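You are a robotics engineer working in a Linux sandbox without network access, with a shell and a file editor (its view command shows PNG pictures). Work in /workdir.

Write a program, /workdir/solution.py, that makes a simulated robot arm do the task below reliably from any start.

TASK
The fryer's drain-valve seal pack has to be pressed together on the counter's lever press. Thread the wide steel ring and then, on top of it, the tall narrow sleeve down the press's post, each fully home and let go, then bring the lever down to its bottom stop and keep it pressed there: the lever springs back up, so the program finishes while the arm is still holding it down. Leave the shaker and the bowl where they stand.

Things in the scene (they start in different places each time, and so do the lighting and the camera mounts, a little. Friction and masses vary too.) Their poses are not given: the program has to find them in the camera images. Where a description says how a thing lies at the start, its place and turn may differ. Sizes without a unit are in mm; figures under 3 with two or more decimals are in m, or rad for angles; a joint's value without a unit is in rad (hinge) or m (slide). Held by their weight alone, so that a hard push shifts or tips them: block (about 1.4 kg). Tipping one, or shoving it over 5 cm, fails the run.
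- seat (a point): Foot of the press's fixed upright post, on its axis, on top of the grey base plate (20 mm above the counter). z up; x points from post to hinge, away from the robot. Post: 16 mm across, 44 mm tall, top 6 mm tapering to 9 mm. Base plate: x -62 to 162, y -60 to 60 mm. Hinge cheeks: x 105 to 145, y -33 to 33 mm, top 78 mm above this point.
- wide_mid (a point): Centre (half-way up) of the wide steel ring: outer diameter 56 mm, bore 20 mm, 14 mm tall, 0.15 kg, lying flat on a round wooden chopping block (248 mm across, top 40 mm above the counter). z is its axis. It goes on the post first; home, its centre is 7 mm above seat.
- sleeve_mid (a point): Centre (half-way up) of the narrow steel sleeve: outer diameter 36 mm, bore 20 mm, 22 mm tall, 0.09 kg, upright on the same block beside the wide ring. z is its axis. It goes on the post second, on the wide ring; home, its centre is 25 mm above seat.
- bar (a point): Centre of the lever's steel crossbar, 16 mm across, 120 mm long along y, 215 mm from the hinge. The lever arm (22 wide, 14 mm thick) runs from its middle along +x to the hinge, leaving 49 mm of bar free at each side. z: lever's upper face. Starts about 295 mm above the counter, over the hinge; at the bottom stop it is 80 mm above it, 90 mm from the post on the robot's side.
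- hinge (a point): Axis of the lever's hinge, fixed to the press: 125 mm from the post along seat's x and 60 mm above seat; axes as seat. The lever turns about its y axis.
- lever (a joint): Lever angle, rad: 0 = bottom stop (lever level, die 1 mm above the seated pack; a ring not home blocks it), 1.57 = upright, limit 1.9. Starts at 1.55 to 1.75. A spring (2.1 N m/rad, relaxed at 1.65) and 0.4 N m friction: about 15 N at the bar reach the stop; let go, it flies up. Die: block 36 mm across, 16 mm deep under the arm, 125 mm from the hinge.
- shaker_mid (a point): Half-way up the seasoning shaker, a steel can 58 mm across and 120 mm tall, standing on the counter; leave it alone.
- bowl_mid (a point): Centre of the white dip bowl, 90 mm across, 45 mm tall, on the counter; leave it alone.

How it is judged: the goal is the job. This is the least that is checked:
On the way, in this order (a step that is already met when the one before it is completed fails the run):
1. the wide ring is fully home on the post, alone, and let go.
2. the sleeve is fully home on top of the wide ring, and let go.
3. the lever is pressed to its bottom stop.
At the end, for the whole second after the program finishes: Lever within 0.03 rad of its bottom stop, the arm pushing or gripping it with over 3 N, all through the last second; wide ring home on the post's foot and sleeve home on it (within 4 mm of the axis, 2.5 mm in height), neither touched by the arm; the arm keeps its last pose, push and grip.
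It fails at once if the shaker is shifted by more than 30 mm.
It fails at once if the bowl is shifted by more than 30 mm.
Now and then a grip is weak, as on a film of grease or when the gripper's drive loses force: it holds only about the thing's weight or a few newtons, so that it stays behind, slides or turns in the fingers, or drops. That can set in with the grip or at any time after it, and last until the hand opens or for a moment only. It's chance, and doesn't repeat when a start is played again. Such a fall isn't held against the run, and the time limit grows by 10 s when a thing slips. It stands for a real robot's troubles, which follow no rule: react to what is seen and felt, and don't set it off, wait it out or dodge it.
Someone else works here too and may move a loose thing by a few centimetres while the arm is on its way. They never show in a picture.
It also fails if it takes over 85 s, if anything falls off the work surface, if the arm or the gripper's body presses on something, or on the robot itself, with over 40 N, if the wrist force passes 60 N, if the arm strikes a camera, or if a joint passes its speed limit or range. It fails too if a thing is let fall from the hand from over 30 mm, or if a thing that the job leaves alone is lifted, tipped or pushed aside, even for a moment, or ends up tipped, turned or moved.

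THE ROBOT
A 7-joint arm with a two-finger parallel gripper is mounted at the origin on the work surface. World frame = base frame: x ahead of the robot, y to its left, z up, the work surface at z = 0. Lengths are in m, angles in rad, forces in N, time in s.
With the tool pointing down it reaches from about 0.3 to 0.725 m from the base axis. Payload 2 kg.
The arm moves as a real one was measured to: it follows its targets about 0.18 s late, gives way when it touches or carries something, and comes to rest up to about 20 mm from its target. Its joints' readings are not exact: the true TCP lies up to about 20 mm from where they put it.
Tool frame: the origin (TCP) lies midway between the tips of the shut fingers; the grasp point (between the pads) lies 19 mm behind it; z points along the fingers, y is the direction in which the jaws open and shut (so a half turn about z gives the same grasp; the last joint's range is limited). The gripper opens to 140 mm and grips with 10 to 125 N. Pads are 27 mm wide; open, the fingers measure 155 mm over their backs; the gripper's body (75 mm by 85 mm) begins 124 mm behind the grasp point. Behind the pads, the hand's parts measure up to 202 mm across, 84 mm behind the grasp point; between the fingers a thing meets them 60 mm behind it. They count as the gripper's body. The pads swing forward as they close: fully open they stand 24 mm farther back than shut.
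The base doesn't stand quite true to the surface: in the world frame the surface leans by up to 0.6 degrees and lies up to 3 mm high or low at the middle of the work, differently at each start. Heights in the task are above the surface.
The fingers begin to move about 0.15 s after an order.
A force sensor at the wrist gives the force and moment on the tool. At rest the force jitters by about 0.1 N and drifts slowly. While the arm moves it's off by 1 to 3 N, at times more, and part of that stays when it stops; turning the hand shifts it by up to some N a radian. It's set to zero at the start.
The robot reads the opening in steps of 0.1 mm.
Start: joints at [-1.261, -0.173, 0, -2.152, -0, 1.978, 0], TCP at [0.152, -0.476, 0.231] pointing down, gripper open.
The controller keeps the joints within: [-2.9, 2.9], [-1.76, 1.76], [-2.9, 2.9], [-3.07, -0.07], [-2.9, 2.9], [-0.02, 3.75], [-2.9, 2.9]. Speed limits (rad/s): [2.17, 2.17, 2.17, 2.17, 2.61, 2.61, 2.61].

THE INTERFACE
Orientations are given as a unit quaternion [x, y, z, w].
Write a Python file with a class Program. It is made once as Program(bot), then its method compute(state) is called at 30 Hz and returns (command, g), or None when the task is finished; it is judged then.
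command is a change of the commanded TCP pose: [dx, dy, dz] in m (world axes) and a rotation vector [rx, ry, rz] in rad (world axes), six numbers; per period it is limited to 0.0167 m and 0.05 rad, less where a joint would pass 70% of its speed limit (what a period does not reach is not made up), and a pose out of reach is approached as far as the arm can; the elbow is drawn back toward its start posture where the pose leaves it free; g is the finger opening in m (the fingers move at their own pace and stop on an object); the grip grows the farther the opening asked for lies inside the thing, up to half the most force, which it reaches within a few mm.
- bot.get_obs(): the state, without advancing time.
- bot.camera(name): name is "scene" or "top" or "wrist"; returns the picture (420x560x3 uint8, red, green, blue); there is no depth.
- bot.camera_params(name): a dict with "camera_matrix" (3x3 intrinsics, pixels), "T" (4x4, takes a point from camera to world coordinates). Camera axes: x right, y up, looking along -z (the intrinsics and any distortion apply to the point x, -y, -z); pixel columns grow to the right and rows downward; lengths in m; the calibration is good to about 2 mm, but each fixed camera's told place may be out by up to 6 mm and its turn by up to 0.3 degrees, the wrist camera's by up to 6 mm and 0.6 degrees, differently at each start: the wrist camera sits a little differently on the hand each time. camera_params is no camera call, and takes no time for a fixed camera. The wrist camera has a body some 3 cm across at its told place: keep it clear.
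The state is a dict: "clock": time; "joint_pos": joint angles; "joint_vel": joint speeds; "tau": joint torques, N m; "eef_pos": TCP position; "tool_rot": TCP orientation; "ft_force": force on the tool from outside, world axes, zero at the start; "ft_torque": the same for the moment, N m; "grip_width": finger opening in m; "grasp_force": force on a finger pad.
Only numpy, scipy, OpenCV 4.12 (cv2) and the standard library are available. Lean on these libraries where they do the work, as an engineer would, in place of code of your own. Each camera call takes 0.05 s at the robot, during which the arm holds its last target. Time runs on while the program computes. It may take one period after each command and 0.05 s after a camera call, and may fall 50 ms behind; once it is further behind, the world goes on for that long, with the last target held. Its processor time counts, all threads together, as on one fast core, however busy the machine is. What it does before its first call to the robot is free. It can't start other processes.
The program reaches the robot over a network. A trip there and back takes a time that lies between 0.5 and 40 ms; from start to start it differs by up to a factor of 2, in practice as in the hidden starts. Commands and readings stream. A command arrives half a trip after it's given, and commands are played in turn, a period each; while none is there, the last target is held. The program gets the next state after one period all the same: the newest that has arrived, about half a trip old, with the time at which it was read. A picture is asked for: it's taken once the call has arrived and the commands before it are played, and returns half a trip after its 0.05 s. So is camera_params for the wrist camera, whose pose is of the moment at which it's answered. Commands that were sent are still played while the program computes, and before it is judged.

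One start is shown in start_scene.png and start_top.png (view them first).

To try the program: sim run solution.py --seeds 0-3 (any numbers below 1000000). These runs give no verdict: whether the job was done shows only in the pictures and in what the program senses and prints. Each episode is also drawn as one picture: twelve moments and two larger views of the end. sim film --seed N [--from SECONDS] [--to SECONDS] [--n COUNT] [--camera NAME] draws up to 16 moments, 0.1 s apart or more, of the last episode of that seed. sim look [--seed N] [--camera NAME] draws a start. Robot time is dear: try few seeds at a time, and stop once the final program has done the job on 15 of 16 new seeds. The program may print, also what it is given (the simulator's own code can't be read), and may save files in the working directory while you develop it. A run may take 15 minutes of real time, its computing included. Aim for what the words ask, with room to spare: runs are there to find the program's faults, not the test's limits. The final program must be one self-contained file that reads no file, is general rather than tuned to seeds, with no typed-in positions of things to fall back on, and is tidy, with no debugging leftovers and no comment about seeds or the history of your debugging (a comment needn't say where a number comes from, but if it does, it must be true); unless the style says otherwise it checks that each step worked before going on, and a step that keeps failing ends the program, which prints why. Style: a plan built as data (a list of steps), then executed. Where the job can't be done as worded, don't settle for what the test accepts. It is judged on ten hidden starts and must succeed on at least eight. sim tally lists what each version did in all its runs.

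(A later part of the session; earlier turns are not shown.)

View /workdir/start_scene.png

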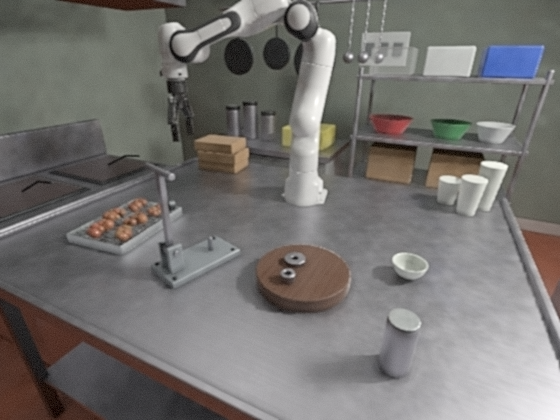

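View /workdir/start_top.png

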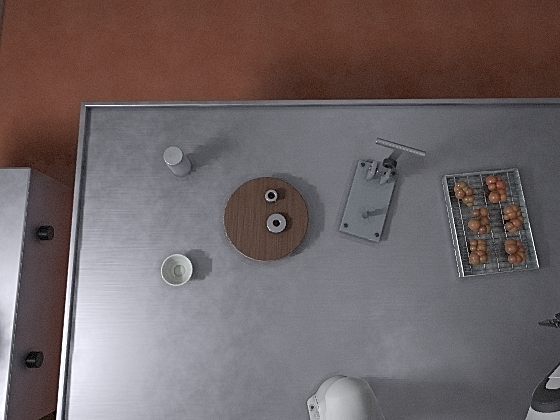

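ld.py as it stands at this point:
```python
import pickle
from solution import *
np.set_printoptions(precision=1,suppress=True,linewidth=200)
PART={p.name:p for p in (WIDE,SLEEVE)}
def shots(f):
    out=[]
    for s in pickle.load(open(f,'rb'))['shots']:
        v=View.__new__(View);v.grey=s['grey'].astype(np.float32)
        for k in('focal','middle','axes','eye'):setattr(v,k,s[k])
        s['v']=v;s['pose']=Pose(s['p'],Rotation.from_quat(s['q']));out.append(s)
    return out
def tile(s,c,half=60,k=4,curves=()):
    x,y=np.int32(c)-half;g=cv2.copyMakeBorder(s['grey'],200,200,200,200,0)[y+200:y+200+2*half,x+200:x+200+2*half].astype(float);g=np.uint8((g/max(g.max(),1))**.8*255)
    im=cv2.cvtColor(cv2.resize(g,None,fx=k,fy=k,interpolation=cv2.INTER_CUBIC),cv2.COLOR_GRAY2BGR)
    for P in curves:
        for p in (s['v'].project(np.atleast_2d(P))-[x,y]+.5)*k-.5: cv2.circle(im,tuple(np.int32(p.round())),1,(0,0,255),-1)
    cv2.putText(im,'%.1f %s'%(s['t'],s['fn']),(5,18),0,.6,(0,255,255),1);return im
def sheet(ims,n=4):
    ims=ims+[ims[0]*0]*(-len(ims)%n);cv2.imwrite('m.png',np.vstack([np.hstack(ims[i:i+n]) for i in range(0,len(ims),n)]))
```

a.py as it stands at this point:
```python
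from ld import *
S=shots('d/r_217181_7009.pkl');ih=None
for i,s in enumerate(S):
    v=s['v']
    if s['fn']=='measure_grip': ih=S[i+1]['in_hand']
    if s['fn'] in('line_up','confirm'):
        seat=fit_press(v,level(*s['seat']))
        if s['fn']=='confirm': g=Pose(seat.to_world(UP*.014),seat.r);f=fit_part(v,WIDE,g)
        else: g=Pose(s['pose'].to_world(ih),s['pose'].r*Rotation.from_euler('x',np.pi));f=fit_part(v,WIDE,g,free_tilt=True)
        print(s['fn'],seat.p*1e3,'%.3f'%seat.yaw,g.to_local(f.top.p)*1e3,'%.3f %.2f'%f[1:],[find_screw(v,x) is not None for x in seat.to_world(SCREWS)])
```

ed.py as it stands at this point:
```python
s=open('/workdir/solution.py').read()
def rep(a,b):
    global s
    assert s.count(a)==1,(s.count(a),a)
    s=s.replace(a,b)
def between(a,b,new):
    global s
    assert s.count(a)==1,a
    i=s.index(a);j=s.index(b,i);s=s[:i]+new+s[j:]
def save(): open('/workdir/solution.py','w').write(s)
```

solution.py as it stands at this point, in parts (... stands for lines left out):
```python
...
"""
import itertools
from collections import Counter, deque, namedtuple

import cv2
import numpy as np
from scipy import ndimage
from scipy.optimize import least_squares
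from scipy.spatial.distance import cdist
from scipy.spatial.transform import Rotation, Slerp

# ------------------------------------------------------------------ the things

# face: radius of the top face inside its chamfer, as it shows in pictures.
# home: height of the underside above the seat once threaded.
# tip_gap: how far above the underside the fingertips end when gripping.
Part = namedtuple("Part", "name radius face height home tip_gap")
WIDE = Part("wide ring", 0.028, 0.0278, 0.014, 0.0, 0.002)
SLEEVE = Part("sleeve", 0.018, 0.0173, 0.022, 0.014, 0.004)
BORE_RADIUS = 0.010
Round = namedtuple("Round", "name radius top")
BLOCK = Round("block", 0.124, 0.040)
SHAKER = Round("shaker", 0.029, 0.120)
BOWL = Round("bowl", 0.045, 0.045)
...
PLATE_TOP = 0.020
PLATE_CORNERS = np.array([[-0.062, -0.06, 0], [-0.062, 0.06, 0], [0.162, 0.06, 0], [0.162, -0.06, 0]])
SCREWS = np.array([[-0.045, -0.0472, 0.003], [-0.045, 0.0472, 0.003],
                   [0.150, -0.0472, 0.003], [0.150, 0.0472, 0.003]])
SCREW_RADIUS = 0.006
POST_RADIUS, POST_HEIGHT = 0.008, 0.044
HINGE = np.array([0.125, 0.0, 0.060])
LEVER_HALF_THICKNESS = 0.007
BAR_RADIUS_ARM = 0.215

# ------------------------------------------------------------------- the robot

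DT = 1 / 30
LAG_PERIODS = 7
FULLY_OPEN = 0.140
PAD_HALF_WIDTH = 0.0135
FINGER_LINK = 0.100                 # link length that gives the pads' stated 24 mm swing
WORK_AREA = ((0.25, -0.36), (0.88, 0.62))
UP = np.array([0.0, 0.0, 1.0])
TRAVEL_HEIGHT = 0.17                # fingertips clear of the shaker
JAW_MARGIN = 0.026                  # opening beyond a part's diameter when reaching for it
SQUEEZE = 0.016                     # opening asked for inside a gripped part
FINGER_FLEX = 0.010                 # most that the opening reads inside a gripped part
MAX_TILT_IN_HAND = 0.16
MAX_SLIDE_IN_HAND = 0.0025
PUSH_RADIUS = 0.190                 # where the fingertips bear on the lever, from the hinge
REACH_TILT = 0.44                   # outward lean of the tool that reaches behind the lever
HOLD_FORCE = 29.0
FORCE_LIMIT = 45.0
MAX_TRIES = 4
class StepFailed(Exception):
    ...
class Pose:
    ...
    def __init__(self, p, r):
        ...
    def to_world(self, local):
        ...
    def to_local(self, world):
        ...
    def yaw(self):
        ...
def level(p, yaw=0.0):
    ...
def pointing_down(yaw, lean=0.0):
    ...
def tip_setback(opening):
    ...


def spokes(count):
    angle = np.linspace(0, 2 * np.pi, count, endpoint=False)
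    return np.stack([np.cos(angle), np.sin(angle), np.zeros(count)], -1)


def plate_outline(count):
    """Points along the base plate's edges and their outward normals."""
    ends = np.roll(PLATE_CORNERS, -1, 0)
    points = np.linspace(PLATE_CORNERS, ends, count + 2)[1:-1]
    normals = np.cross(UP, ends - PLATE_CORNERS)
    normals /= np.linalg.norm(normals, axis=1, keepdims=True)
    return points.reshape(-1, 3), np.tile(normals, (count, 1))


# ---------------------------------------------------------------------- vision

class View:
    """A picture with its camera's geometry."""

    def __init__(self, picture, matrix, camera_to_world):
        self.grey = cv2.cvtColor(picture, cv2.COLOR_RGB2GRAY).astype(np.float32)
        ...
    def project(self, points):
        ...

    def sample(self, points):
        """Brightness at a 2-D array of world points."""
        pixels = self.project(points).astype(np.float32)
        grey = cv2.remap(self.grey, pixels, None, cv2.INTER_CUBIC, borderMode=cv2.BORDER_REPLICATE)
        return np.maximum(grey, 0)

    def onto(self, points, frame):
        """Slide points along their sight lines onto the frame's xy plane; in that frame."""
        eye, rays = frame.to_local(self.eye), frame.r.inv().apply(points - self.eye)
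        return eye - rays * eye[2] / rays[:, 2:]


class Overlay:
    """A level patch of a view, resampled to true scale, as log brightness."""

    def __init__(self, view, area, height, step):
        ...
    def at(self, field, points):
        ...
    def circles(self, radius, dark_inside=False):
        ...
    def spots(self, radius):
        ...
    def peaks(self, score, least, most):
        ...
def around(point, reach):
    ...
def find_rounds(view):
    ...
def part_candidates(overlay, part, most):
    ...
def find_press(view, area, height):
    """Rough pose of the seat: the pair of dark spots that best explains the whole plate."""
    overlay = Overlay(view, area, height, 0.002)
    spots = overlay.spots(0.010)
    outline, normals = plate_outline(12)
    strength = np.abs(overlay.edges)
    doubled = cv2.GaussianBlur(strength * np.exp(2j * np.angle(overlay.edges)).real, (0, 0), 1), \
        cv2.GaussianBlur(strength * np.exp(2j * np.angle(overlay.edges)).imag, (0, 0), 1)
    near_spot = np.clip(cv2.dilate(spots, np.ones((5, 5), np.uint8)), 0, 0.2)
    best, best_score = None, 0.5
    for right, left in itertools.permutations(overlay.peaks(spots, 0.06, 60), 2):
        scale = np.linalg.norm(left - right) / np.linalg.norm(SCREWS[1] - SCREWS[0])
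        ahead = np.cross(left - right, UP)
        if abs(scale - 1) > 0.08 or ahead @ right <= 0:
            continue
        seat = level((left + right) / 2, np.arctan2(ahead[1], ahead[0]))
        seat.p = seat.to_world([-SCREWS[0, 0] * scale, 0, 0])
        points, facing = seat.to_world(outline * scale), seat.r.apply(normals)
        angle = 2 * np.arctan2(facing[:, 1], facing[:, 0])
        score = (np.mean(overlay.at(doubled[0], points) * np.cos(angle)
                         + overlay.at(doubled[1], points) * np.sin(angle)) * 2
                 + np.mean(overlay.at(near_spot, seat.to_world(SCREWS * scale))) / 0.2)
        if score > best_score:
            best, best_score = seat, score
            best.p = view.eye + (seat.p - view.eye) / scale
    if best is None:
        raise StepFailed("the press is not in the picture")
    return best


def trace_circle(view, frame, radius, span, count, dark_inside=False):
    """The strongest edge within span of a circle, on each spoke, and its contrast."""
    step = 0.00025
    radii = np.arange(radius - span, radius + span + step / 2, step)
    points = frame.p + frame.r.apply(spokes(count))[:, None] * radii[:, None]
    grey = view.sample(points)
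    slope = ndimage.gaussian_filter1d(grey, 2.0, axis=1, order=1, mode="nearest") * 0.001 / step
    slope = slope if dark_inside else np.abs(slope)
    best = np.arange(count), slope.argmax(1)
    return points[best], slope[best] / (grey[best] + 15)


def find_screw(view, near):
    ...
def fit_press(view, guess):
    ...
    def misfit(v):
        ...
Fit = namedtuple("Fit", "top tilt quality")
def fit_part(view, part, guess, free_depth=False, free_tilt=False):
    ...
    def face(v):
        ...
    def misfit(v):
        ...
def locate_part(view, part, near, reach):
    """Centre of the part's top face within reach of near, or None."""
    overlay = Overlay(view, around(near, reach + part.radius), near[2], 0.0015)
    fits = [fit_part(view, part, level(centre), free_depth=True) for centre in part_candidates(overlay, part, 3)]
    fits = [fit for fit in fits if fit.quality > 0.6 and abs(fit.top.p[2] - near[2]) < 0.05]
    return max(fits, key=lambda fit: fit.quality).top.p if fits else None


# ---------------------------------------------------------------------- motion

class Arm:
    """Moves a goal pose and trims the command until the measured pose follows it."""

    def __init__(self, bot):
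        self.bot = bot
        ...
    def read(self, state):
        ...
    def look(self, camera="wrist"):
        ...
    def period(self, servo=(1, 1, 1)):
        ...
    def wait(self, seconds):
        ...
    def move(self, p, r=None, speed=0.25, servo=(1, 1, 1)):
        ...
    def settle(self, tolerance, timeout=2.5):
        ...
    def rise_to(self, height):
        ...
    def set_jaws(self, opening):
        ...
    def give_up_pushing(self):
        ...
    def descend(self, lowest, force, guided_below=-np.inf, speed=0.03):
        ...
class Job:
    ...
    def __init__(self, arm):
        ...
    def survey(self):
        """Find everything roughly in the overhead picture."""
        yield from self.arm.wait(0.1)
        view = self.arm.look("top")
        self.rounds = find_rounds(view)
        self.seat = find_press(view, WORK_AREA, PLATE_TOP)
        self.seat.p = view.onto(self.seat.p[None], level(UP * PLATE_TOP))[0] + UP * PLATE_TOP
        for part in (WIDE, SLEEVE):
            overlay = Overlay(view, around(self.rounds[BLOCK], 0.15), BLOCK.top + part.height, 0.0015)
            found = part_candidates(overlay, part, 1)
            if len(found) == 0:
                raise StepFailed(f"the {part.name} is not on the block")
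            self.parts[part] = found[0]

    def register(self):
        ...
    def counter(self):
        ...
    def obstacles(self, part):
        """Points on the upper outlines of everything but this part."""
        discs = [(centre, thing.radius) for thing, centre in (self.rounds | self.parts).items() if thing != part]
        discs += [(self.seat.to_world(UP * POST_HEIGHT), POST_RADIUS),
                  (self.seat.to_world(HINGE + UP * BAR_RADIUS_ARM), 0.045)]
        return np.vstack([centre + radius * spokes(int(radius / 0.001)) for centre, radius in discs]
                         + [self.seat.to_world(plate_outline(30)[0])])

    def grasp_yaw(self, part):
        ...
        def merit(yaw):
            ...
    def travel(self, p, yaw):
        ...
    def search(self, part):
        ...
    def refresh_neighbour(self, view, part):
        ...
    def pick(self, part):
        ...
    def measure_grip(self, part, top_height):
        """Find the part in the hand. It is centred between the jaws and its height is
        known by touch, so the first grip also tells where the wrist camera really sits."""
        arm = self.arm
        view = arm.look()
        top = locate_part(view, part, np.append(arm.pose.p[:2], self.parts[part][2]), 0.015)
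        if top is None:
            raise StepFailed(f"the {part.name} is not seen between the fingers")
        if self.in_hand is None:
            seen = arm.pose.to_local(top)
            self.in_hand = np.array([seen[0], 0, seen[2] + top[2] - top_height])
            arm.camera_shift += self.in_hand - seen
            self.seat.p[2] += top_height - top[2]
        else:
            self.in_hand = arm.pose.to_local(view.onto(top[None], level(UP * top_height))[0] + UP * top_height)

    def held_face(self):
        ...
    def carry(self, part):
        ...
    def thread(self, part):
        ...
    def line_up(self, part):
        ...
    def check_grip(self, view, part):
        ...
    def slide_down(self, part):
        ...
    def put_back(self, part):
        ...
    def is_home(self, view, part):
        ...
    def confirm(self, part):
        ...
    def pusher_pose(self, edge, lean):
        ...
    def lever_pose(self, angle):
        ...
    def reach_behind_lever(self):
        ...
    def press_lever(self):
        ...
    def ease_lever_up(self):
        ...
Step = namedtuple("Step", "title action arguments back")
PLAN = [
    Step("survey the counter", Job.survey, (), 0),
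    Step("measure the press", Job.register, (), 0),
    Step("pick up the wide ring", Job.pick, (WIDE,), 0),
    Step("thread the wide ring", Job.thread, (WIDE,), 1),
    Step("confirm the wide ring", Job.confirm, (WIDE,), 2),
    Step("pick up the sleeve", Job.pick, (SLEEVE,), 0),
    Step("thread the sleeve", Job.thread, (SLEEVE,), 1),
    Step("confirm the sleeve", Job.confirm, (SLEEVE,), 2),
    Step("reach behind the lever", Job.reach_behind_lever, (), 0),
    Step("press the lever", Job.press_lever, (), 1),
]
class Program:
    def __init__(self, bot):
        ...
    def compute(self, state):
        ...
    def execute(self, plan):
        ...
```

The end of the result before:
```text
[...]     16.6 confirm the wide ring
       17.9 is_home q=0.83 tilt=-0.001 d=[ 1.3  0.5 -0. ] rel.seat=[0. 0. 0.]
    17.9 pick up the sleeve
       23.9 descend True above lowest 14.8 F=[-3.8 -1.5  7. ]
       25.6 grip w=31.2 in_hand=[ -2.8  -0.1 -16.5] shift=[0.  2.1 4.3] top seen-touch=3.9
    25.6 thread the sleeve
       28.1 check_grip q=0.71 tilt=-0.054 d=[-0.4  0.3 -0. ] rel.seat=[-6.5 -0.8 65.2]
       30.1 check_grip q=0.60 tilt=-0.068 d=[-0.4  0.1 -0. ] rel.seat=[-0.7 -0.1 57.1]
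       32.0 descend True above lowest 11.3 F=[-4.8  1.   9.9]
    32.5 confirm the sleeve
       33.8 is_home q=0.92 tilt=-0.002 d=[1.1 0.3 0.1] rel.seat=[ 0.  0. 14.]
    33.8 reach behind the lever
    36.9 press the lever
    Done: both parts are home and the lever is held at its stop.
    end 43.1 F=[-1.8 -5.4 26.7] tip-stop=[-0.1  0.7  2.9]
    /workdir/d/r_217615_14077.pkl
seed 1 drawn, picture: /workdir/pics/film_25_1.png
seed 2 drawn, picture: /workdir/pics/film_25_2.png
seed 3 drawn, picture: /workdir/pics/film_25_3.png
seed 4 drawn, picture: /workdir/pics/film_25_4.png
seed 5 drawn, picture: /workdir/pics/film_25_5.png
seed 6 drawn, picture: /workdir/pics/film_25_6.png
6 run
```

```bash
cd /workdir; cat > a.py <<'E'
from ld import *
import sys
ims=[]
for f,sel in (('d/r_217600_10786.pkl',lambda s:s['t']<18 or 46<s['t']<47 or 51<s['t']<52),('d/r_217639_14030.pkl',lambda s:s['t']>24 or 12<s['t']<13)):
  S=shots(f)
  for i,s in enumerate(S):
    v=s['v']
    if s['fn'] in('register','confirm','line_up') and sel(s):
        seat=fit_press(v,level(*(S[2] if s['fn']=='register' else s)['seat']));c=v.project(seat.to_world([-.01,0,.03]));cur=[seat.to_world(UP*.044+.0045*spokes(12))]+[seat.to_world(x+.006*spokes(10)) for x in SCREWS]
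        print(s['t'],seat.p*1e3,seat.yaw,[None if (p:=find_screw(v,x)) is None else p-v.project(x) for x in seat.to_world(SCREWS)])
        ims.append(tile(s,c,62,4,cur))
sheet(ims)
E
python a.py
```

View /workdir/m.png

```text
2.6 [ 519.1 -144.4   22.8] -0.07083887840855614 [array([0. , 0.3]), array([ 0.1, -0.1]), array([-3.3,  0.1]), array([-2.5, -1. ])]
11.7917 [ 518.8 -136.4   20.1] -0.05360219681751529 [array([ 0.2, -0.1]), array([-0.2,  0.1]), None, array([-7.7,  2.1])]
13.15 [ 519.  -136.    20.2] -0.05345766244081517 [array([-0.1, -0.1]), array([-0.3, -0.3]), None, array([-6.3,  2.4])]
17.3417 [ 519.  -136.5   18.8] -0.04893672169070662 [array([-1.6, -4.4]), array([ 0.1, -0.1]), None, array([-7.7,  2.5])]
46.825 [ 520.3 -138.1   19.7] -0.08401617758101257 [array([0.1, 0.1]), array([ 0. , -2.4]), array([-2. , -0.3]), array([-0.2, -0.9])]
51.1333 [ 519.7 -138.    18. ] -0.08607375752661954 [array([ 0.1, -0.1]), array([ 0.2, -2.3]), None, array([0.1, 1.4])]
12.8333 [ 485.4 -133.7   23.8] -0.4706044861095736 [array([-0., -0.]), array([-0.1, -0. ]), array([-6.5,  0.6]), array([-0.9, -0. ])]
27.2917 [ 485.8 -134.2   23.6] -0.47073977755652346 [array([0. , 0.1]), array([0.1, 0. ]), array([ 1.1, -0.7]), array([ 1., -0.])]
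28.4 [ 485.7 -133.7   23.8] -0.46972935005330324 [array([0.1, 0. ]), array([0.1, 0. ]), array([ 0.3, -1.1]), array([-0.4, -0.3])]
41.9333 [ 485.4 -133.8   23.9] -0.4692226707576287 [array([0.1, 0. ]), array([ 0.2, -0. ]), array([ 0.5, -1.2]), array([1. , 1.6])]
43.0417 [ 485.5 -133.4   23.7] -0.4708918420781364 [array([-0., -0.]), array([-0.1,  0.1]), array([ 0.3, -1.3]), array([ 0.6, -0.1])]
46.8833 [ 485.5 -133.8   23.1] -0.46786460708488276 [array([-0., -0.]), array([ 0. , -0.1]), None, None]
```

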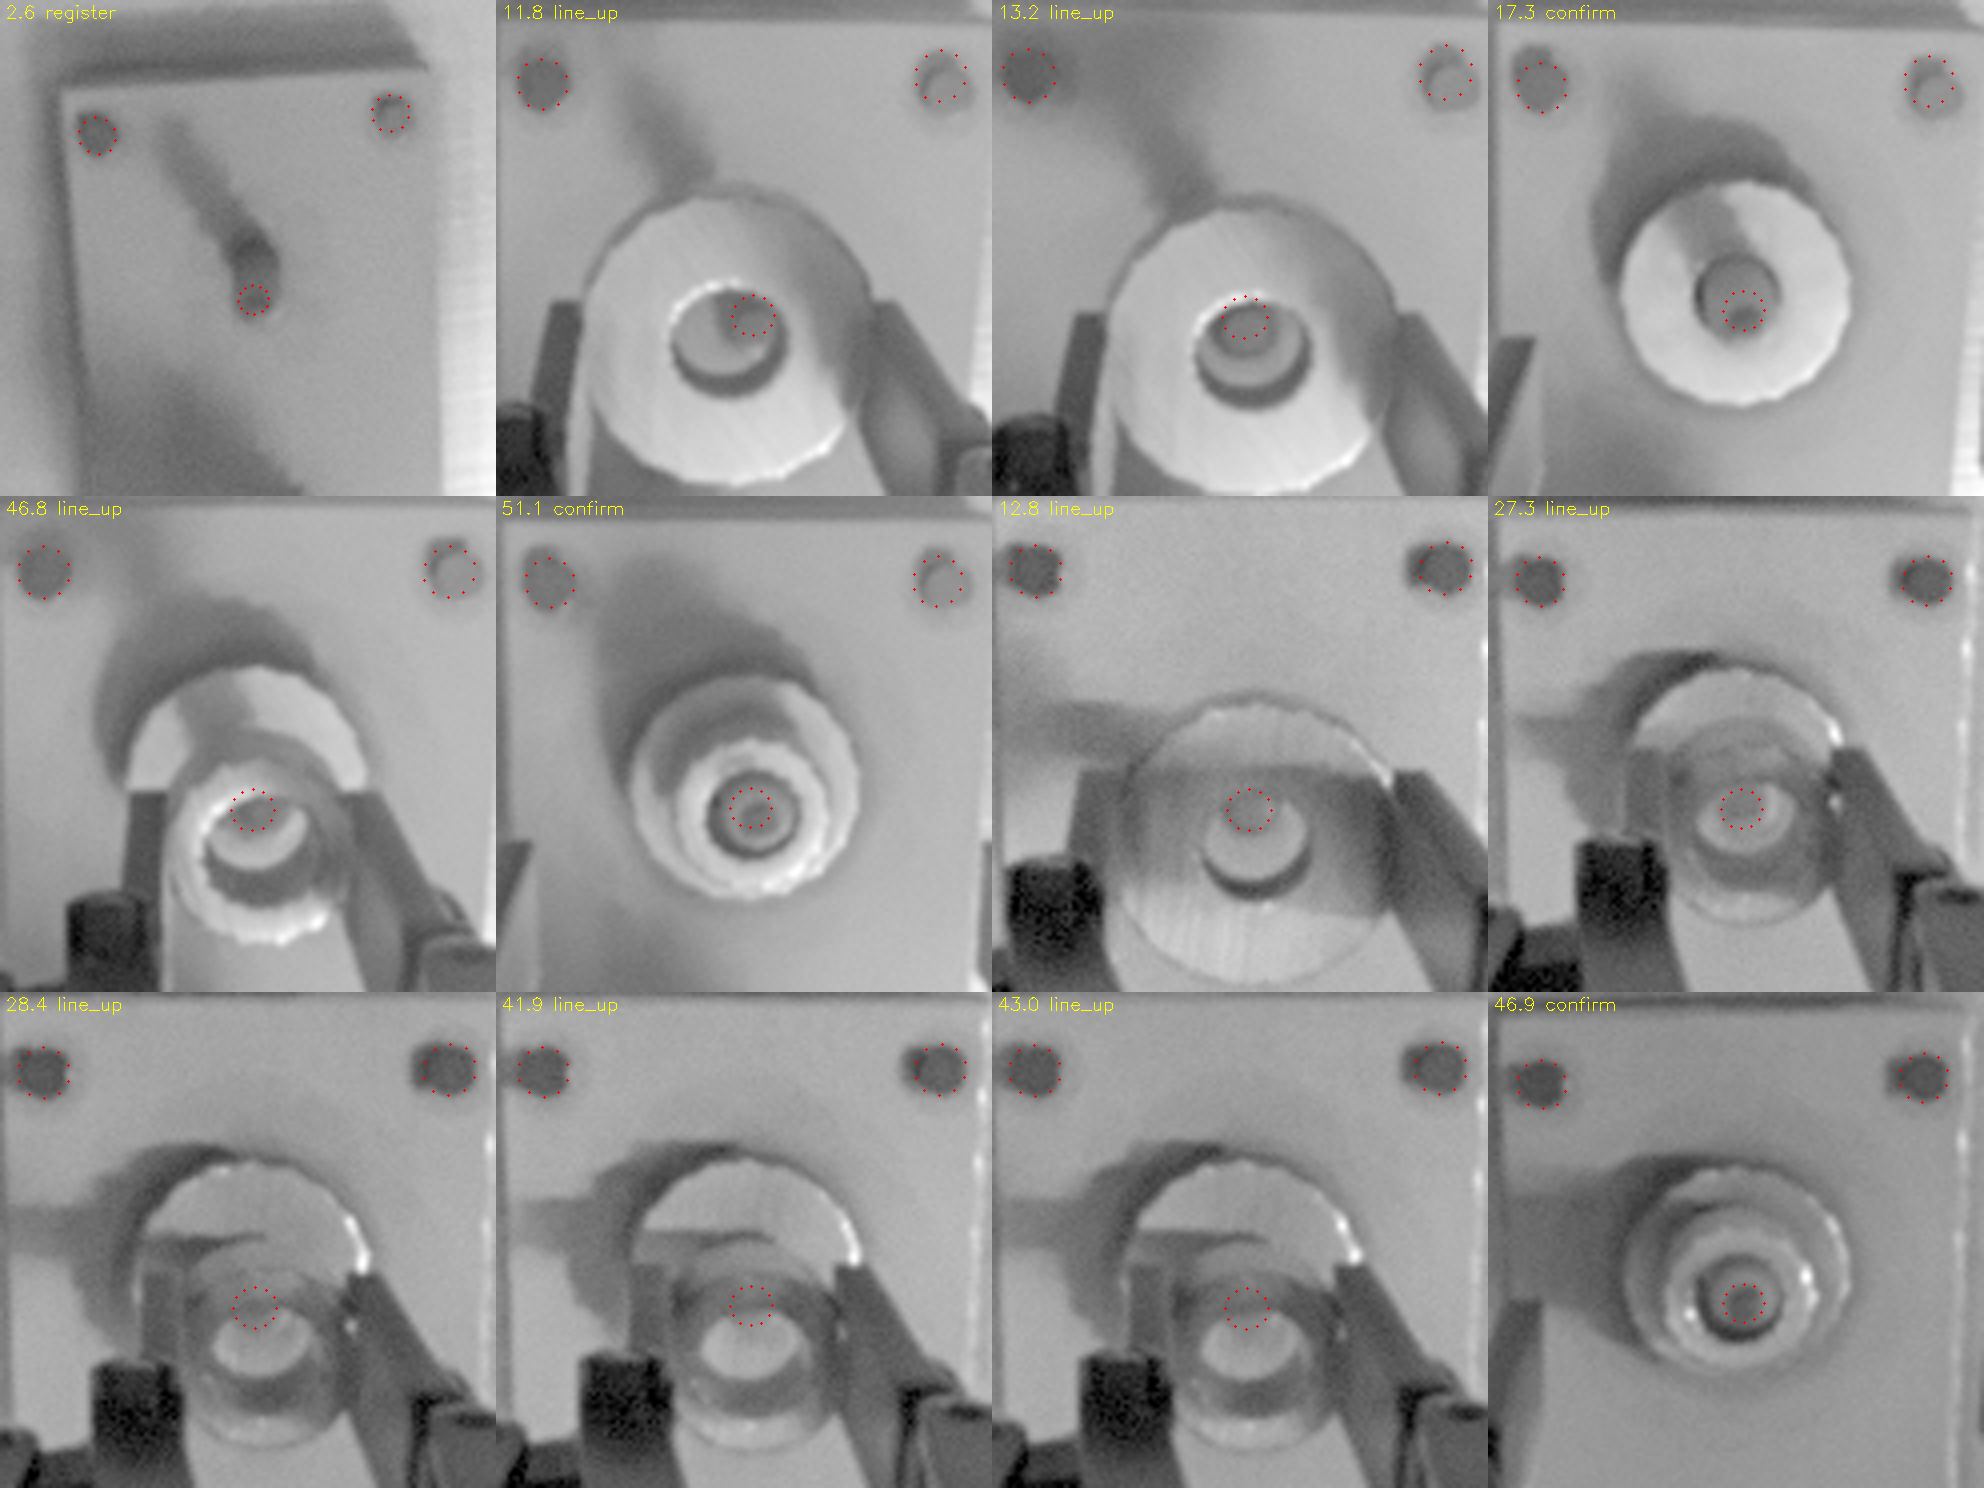

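```bash
cd /workdir; cp solution.py v1.py; python - <<'E'
from ed import *
between('def plate_outline(','# ------------------------------------------------------'+'---------------- vision','''# Points on a thing's edges, in its own frame, and the level direction across each edge.
Outline = namedtuple("Outline", "points normals")


def join(*outlines):
    return Outline(*map(np.vstack, zip(*outlines)))


def circle(centre, radius, count, facing=None):
    """A level circle, or just the third of it that faces one way along x."""
    normals = spokes(count)
    if facing:
        normals = normals[normals[:, 0] * facing > 0.49]
    return Outline(centre + radius * normals, normals)


def line(start, end, count):
    across = np.cross(UP, end - start)
    return Outline(np.linspace(start, end, count + 2)[1:-1], np.tile(across / np.linalg.norm(across), (count, 1)))


def face_outline(part):
    return join(circle(0, BORE_RADIUS, 24), circle(0, part.face, 48))


def held_outline(part):
    """The top face and those lower edges that the wrist camera sees of a part in the hand."""
    underside = -UP * part.height
    return join(face_outline(part), circle(underside, BORE_RADIUS, 48, facing=1),
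                circle(underside, part.face, 36, facing=-1))


PLATE_SIDES = [line(PLATE_CORNERS[i - 1], PLATE_CORNERS[i], 24) for i in range(4)]
PLATE = join(*PLATE_SIDES)
PRESS = join(PLATE_SIDES[0], PLATE_SIDES[1], PLATE_SIDES[2],            # the far side is mostly hidden
             *(circle(screw, SCREW_RADIUS, 24 if screw[0] < 0 else 12) for screw in SCREWS))


''')
rep("    outline, normals = plate_outline(12)\n","")
rep("seat.to_world(outline * scale), seat.r.apply(normals)","seat.to_world(PLATE.points * scale), seat.r.apply(PLATE.normals)")
rep("plate_outline(30)[0]","PLATE.points")
rep('''    def onto(self, points, frame):
        """Slide points along their sight lines onto the frame's xy plane; in that frame."""
        eye, rays = frame.to_local(self.eye), frame.r.inv().apply(points - self.eye)
        return eye - rays * eye[2] / rays[:, 2:]
''','''    def at_height(self, points, height):
        """Slide points along their sight lines to the given height."""
        rays = points - self.eye
        return self.eye + rays * (height - self.eye[2]) / rays[..., 2:]

    def edge_votes(self, points, normals, offsets, blur):
        """For each point, how near an edge lies to each offset along its normal, from 0 to 1.

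        Faint and strong edges count almost alike, so shape decides a match and not lighting."""
        step = offsets[1] - offsets[0]
        across, along = points[:, None] + normals[:, None] * offsets[:, None], np.cross(UP, normals)[:, None]
        grey = np.mean([self.sample(across + along * aside) for aside in (-0.0007, 0, 0.0007)], axis=0)
        slope = ndimage.gaussian_filter1d(grey, 0.0005 / step, order=1, mode="nearest") * 0.001 / step
        contrast = (np.abs(slope) / (grey + 30)) ** 2
        votes = contrast / (contrast + 0.025 ** 2) * (contrast == ndimage.maximum_filter1d(contrast, 5))
        bell = np.exp(-0.5 * (np.arange(-12, 13) * step / blur) ** 2)
        return np.max(np.lib.stride_tricks.sliding_window_view(np.pad(votes, ((0, 0), (12, 12))), 25, 1) * bell, -1)
''')
between('def trace_circle(','# ------------------------------------------------------'+'---------------- motion','''def match(view, outline, guess, shift, depth=0.0, turn=0.0, tilt=0.0):
    """The pose near guess at which most of the outline lies on edges, and that share.

    A coarse-to-fine grid search. The limits are for a level shift, a slide along
    the sight line, a turn about z and a tilt about y."""
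    offsets = np.arange(-0.012, 0.0121, 0.00025)
    sight = (guess.p - view.eye) / np.linalg.norm(guess.p - view.eye)
    limits = np.array([shift, shift, depth, turn, tilt])

    def pose(v):
        return Pose(guess.p + [v[0], v[1], 0] + sight * v[2], guess.r * Rotation.from_euler("ZY", v[3:]))

    best = np.zeros(5)
    for zoom, blur in ((1, 0.0008), (0.4, 0.0005), (0.12, 0.0005)):
        points, normals = pose(best).to_world(outline.points), guess.r.apply(outline.normals)
        votes = view.edge_votes(points, normals, offsets, blur)
        grids = [np.unique(np.clip(centre + zoom * limit * np.linspace(-1, 1, 7), -limit, limit))
                 for centre, limit in zip(best, limits)]
        index = np.full(len(points), len(offsets) / 2)
        for axis, grid in enumerate(grids):                 # small moves add up on each edge point
            moved = np.array([pose(np.where(np.arange(5) == axis, value, best)).to_world(outline.points)
                              for value in grid])
            across = np.sum((view.at_height(moved, points[:, 2:]) - points) * normals, -1)
            index = index[..., None, :] + across / (offsets[1] - offsets[0])
        score = votes[np.arange(len(points)), np.clip(index.astype(int), 0, len(offsets) - 1)].mean(-1)
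        best = np.array([grid[i] for grid, i in zip(grids, np.unravel_index(score.argmax(), score.shape))])
    return pose(best), score.max()


def fit_press(view, guess):
    """Pose of the seat near guess: first by the dark screw heads, then by the whole outline."""
    overlay = Overlay(view, around(guess.to_world([0.05, 0, 0]), 0.14), guess.p[2], 0.0015)
    spots = np.clip(overlay.spots(0.010), 0, 0.3)
    shifts = 0.001 * np.mgrid[-14:15, -14:15, 0:1].reshape(3, -1).T
    darkness = overlay.at(spots, guess.to_world(SCREWS) + shifts[:, None]) @ np.where(SCREWS[:, 0] < 0, 1, 0.3)
    start = Pose(guess.p + shifts[np.argmax(darkness - 3 * np.linalg.norm(shifts, axis=1))], guess.r)
    seat, share = match(view, PRESS, start, shift=0.0036, depth=0.012, turn=0.036)
    if share < 0.25:
        raise StepFailed("the press's plate is not where it should be in the picture")
    return seat


def locate_part(view, part, near, reach):
    """Centre of the part's top face within reach of near, or None."""
    overlay = Overlay(view, around(near, reach + part.radius), near[2], 0.0015)
    found = [match(view, face_outline(part), level(centre), shift=0.0024, depth=0.036)
             for centre in part_candidates(overlay, part, 3)]
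    found = [(share, face.p) for face, share in found if share > 0.5]
    return max(found, key=lambda pair: pair[0])[1] if found else None


''')
rep("from scipy.optimize import least_squares\n","")
rep("view.onto(self.seat.p[None], level(UP * PLATE_TOP))[0] + UP * PLATE_TOP","view.at_height(self.seat.p, PLATE_TOP)")
rep("view.onto(top[None], level(UP * top_height))[0] + UP * top_height","view.at_height(top, top_height)")
save()
E
cat > a.py <<'E'
from ld import *
import glob,time,v1
np.set_printoptions(precision=1,suppress=True,floatmode='fixed')
prof=[]
offs=np.arange(-.004,.0041,.00025)
for f in sorted(glob.glob('d/r_217[4-9]*')):
  S=shots(f);print(f)
  for i,s in enumerate(S):
    v=s['v']
    if s['fn'] in('register','confirm','line_up'):
        g=level(*(S[2] if s['fn']=='register' else s)['seat'])
        if s['fn']=='register': g=find_press(v,around(level(*s['seat']).to_world([.05,0,0]),.18),.02)
        old=v1.fit_press(v,g);t=time.time();seat=fit_press(v,g);t=time.time()-t
        print('%5.1f %-9s'%(s['t'],s['fn']),seat.p*1e3,'%.3f'%seat.yaw,old.to_local(seat.p)*1e3,'%.3f q=%.2f %.2fs'%(seat.yaw-old.yaw,match(v,PRESS,seat,0)[1],t))
        if '10786' not in f and s['fn']!='register': prof.append([v.edge_votes(old.to_world(o.points),old.r.apply(o.normals),offs,.0003).mean(0) for o in PLATE_SIDES])
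print(offs*1e3);print(np.int32(np.mean(prof,0)*100));print([ (o.points.mean(0),o.normals[0]) for o in PLATE_SIDES])
E
python a.py
```

```text
d/r_217446_9004.pkl
  2.8 register  [555.4 -85.6  26.5] -0.542 [ 0.6  0.2 -1.1] 0.004 q=0.39 0.05s
 14.0 line_up   [553.1 -83.6  26.0] -0.545 [-0.2  0.0  0.9] 0.001 q=0.45 0.05s
 15.2 line_up   [552.9 -82.6  27.2] -0.544 [-0.5  0.0  1.1] 0.003 q=0.52 0.05s
 19.4 confirm   [550.0 -84.7  37.6] -0.547 [-2.0 -2.5 11.9] -0.000 q=0.47 0.04s
 29.9 line_up   [550.0 -84.3  35.5] -0.553 [-2.4 -2.4  9.8] -0.003 q=0.45 0.05s
 30.9 line_up   [552.9 -82.8  27.3] -0.538 [-0.7  0.1  1.6] 0.010 q=0.47 0.05s
 34.8 confirm   [552.9 -83.3  26.2] -0.541 [-0.6  0.2  0.9] 0.006 q=0.47 0.06s
d/r_217541_10788.pkl
  2.5 register  [ 485.3 -127.1   22.7] -0.081 [ 0.1  0.9 -0.6] 0.000 q=0.54 0.05s
 12.5 line_up   [ 485.0 -125.7   26.8] -0.082 [ 0.1  0.4 -0.8] 0.004 q=0.45 0.05s
 13.6 line_up   [ 485.5 -125.4   26.8] -0.078 [ 0.3  0.2 -0.2] 0.006 q=0.51 0.06s
 17.8 confirm   [ 485.1 -125.8   27.9] -0.081 [0.2 0.1 0.1] 0.002 q=0.50 0.06s
 27.6 line_up   [ 485.1 -125.7   27.9] -0.083 [ 0.1 -0.2  0.4] -0.001 q=0.51 0.06s
 28.6 line_up   [ 485.5 -125.3   27.1] -0.077 [0.3 0.4 0.7] 0.008 q=0.46 0.06s
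 32.4 confirm   [ 485.2 -125.8   27.0] -0.078 [ 0.4  0.1 -0.6] 0.005 q=0.50 0.05s
d/r_217543_10790.pkl
  2.6 register  [ 505.3 -177.9   23.0] -0.415 [-0.3  0.7 -0.3] 0.007 q=0.43 0.04s
 12.3 line_up   [ 505.5 -175.3   22.3] -0.414 [-0.1  0.1  1.0] 0.002 q=0.49 0.05s
 13.5 line_up   [ 505.9 -175.4   22.1] -0.411 [ 0.5  0.1 -0.4] 0.004 q=0.46 0.05s
 17.7 confirm   [ 507.2 -174.2   13.5] -0.410 [ 1.3  1.8 -7.7] 0.007 q=0.41 0.04s
 28.0 line_up   [ 505.4 -175.6   22.8] -0.414 [-0.1 -0.1  3.0] 0.006 q=0.41 0.05s
 29.1 line_up   [ 506.5 -175.3   21.7] -0.412 [ 0.8 -0.1  1.0] 0.007 q=0.45 0.04s
 32.7 confirm   [ 505.8 -175.7   20.9] -0.412 [0.5 0.1 0.8] 0.009 q=0.46 0.04s
d/r_217549_10787.pkl
  2.7 register  [472.2 -80.4  21.3] -0.512 [ 0.1  0.5 -1.7] 0.007 q=0.44 0.05s
 12.9 line_up   [470.8 -79.9  24.9] -0.519 [-0.9 -0.1  3.0] 0.001 q=0.49 0.05s
 14.0 line_up   [471.3 -78.8  22.0] -0.509 [-0.5  0.5 -0.4] 0.011 q=0.48 0.05s
 18.0 confirm   [470.1 -79.9  29.0] -0.515 [-1.4 -0.6  6.7] 0.004 q=0.47 0.05s
 28.1 line_up   [470.6 -79.3  25.1] -0.515 [-1.0 -0.0  2.2] 0.005 q=0.50 0.05s
 29.1 line_up   [471.2 -78.9  23.3] -0.513 [-0.4  0.5  1.1] 0.006 q=0.52 0.05s
 32.7 confirm   [469.8 -80.1  29.2] -0.514 [-1.3 -0.9  5.7] 0.006 q=0.46 0.06s
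d/r_217600_10786.pkl
  2.6 register  [ 521.6 -144.3   23.0] -0.095 [ 2.5  0.1 -0.1] -0.026 q=0.45 0.05s
 11.8 line_up   [ 522.1 -137.2   20.8] -0.092 [ 3.3 -0.6  0.7] -0.038 q=0.48 0.05s
 13.2 line_up   [ 522.1 -136.8   20.1] -0.090 [ 3.2 -0.6 -0.1] -0.036 q=0.45 0.04s
 17.3 confirm   [ 521.8 -137.3   19.3] -0.089 [ 2.9 -0.7  0.5] -0.041 q=0.49 0.04s
 25.2 line_up   [ 518.9 -136.9   19.0] -0.087 [-0.3 -0.3  0.3] -0.027 q=0.44 0.05s
 26.9 line_up   [ 522.1 -136.7   20.4] -0.092 [ 3.0 -0.4  0.5] -0.039 q=0.46 0.04s
 31.0 confirm   [ 521.8 -137.4   18.9] -0.089 [ 5.3  2.4 -6.0] 0.003 q=0.49 0.04s
 33.5 confirm   [ 522.4 -138.0   21.4] -0.094 [ 3.1 -0.5  0.6] -0.042 q=0.52 0.05s
 35.8 confirm   [ 522.2 -138.3   19.7] -0.087 [ 2.1  0.1 -1.7] -0.010 q=0.46 0.04s
 45.9 line_up   [ 522.0 -137.3   20.4] -0.091 [ 5.5  2.1 -4.7] -0.004 q=0.44 0.05s
 46.8 line_up   [ 520.1 -137.4   23.9] -0.083 [-0.2  0.7  4.2] 0.001 q=0.43 0.05s
 47.6 line_up   [ 520.9 -137.6   23.1] -0.099 [-0.0  0.9  4.9] -0.005 q=0.42 0.04s
 51.1 confirm   [ 521.7 -137.4   20.9] -0.095 [2.0 0.8 3.0] -0.009 q=0.49 0.04s
d/r_217615_14077.pkl
  2.6 register  [465.7 -86.0  29.9] -0.486 [ 0.4  0.3 -1.4] 0.003 q=0.42 0.06s
 12.7 line_up   [463.4 -82.0  30.2] -0.480 [-2.4  1.8  4.8] 0.008 q=0.37 0.05s
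 13.9 line_up   [464.1 -81.3  30.5] -0.491 [-1.9  2.3  4.6] -0.007 q=0.39 0.05s
 17.9 confirm   [464.8 -84.8  25.6] -0.481 [ 0.1  0.1 -0.1] 0.004 q=0.38 0.05s
 28.1 line_up   [464.5 -85.3  28.2] -0.484 [ 0.3 -0.3  2.7] 0.006 q=0.44 0.05s
 30.1 line_up   [466.9 -83.9  26.2] -0.497 [1.9 1.6 0.5] -0.009 q=0.40 0.06s
 33.8 confirm   [464.8 -84.6  25.2] -0.484 [ 0.3  0.2 -0.5] 0.003 q=0.37 0.05s
d/r_217639_14030.pkl
  2.6 register  [ 487.4 -134.3   16.2] -0.469 [ 1.1  1.8 -3.0] 0.002 q=0.44 0.04s
 11.6 line_up   [ 485.5 -133.6   23.8] -0.466 [-0.1  0.0  0.9] 0.001 q=0.48 0.04s
 12.8 line_up   [ 484.8 -133.0   25.7] -0.465 [-0.8  0.3  1.9] 0.006 q=0.49 0.04s
 17.1 confirm   [ 484.5 -134.0   27.1] -0.464 [-0.6 -0.1  3.3] 0.005 q=0.50 0.04s
 27.3 line_up   [ 485.4 -133.8   24.5] -0.466 [-0.5  0.1  0.8] 0.004 q=0.48 0.04s
 28.4 line_up   [ 485.3 -133.3   24.5] -0.466 [-0.6  0.2  0.8] 0.004 q=0.51 0.04s
 41.9 line_up   [ 485.1 -133.7   25.5] -0.466 [-0.3 -0.0  1.5] 0.003 q=0.49 0.04s
 43.0 line_up   [ 485.6 -133.4   23.3] -0.468 [ 0.1  0.1 -0.4] 0.003 q=0.52 0.04s
 46.9 confirm   [ 484.9 -133.7   24.8] -0.466 [-0.7 -0.2  1.7] 0.002 q=0.50 0.04s
[-4.0 -3.8 -3.5 -3.2 -3.0 -2.7 -2.5 -2.2 -2.0 -1.7 -1.5 -1.2 -1.0 -0.7 -0.5 -0.2  0.0  0.3  0.5  0.8  1.0  1.3  1.5  1.8  2.0  2.3  2.5  2.8  3.0  3.3  3.5  3.8  4.0]
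[[ 5  9 13 14 16 19 24 30 33 32 26 20 17 15 14 13 13 13 12 12 12 12 12 13 14 16 18 21 26 31 27 17  7]
 [ 1  1  2  2  2  3  5  8 12 15 17 18 18 15 11  8  7  8 12 17 23 28 28 25 20 13  8  7 12 20 23 18  9]
 [ 2  6  9 12 14 18 21 23 21 16 12  9  8  8 11 17 25 32 33 29 22 17 13 10  7  6  7 11 17 24 23 15  6]
 [ 5 11 17 19 17 14 13 13 13 13 13 13 13 12 12 12 11 11 11 11 11 11 11 11 11 12 13 14 16 18 16 10  4]]
[(array([ 0.0, -0.1,  0.0]), array([ 0.0, -1.0,  0.0])), (array([-0.1,  0.0,  0.0]), array([-1.0,  0.0,  0.0])), (array([0.1, 0.1, 0.0]), array([0.0, 1.0, 0.0])), (array([0.2, 0.0, 0.0]), array([ 1.0,  0.0, -0.0]))]
```

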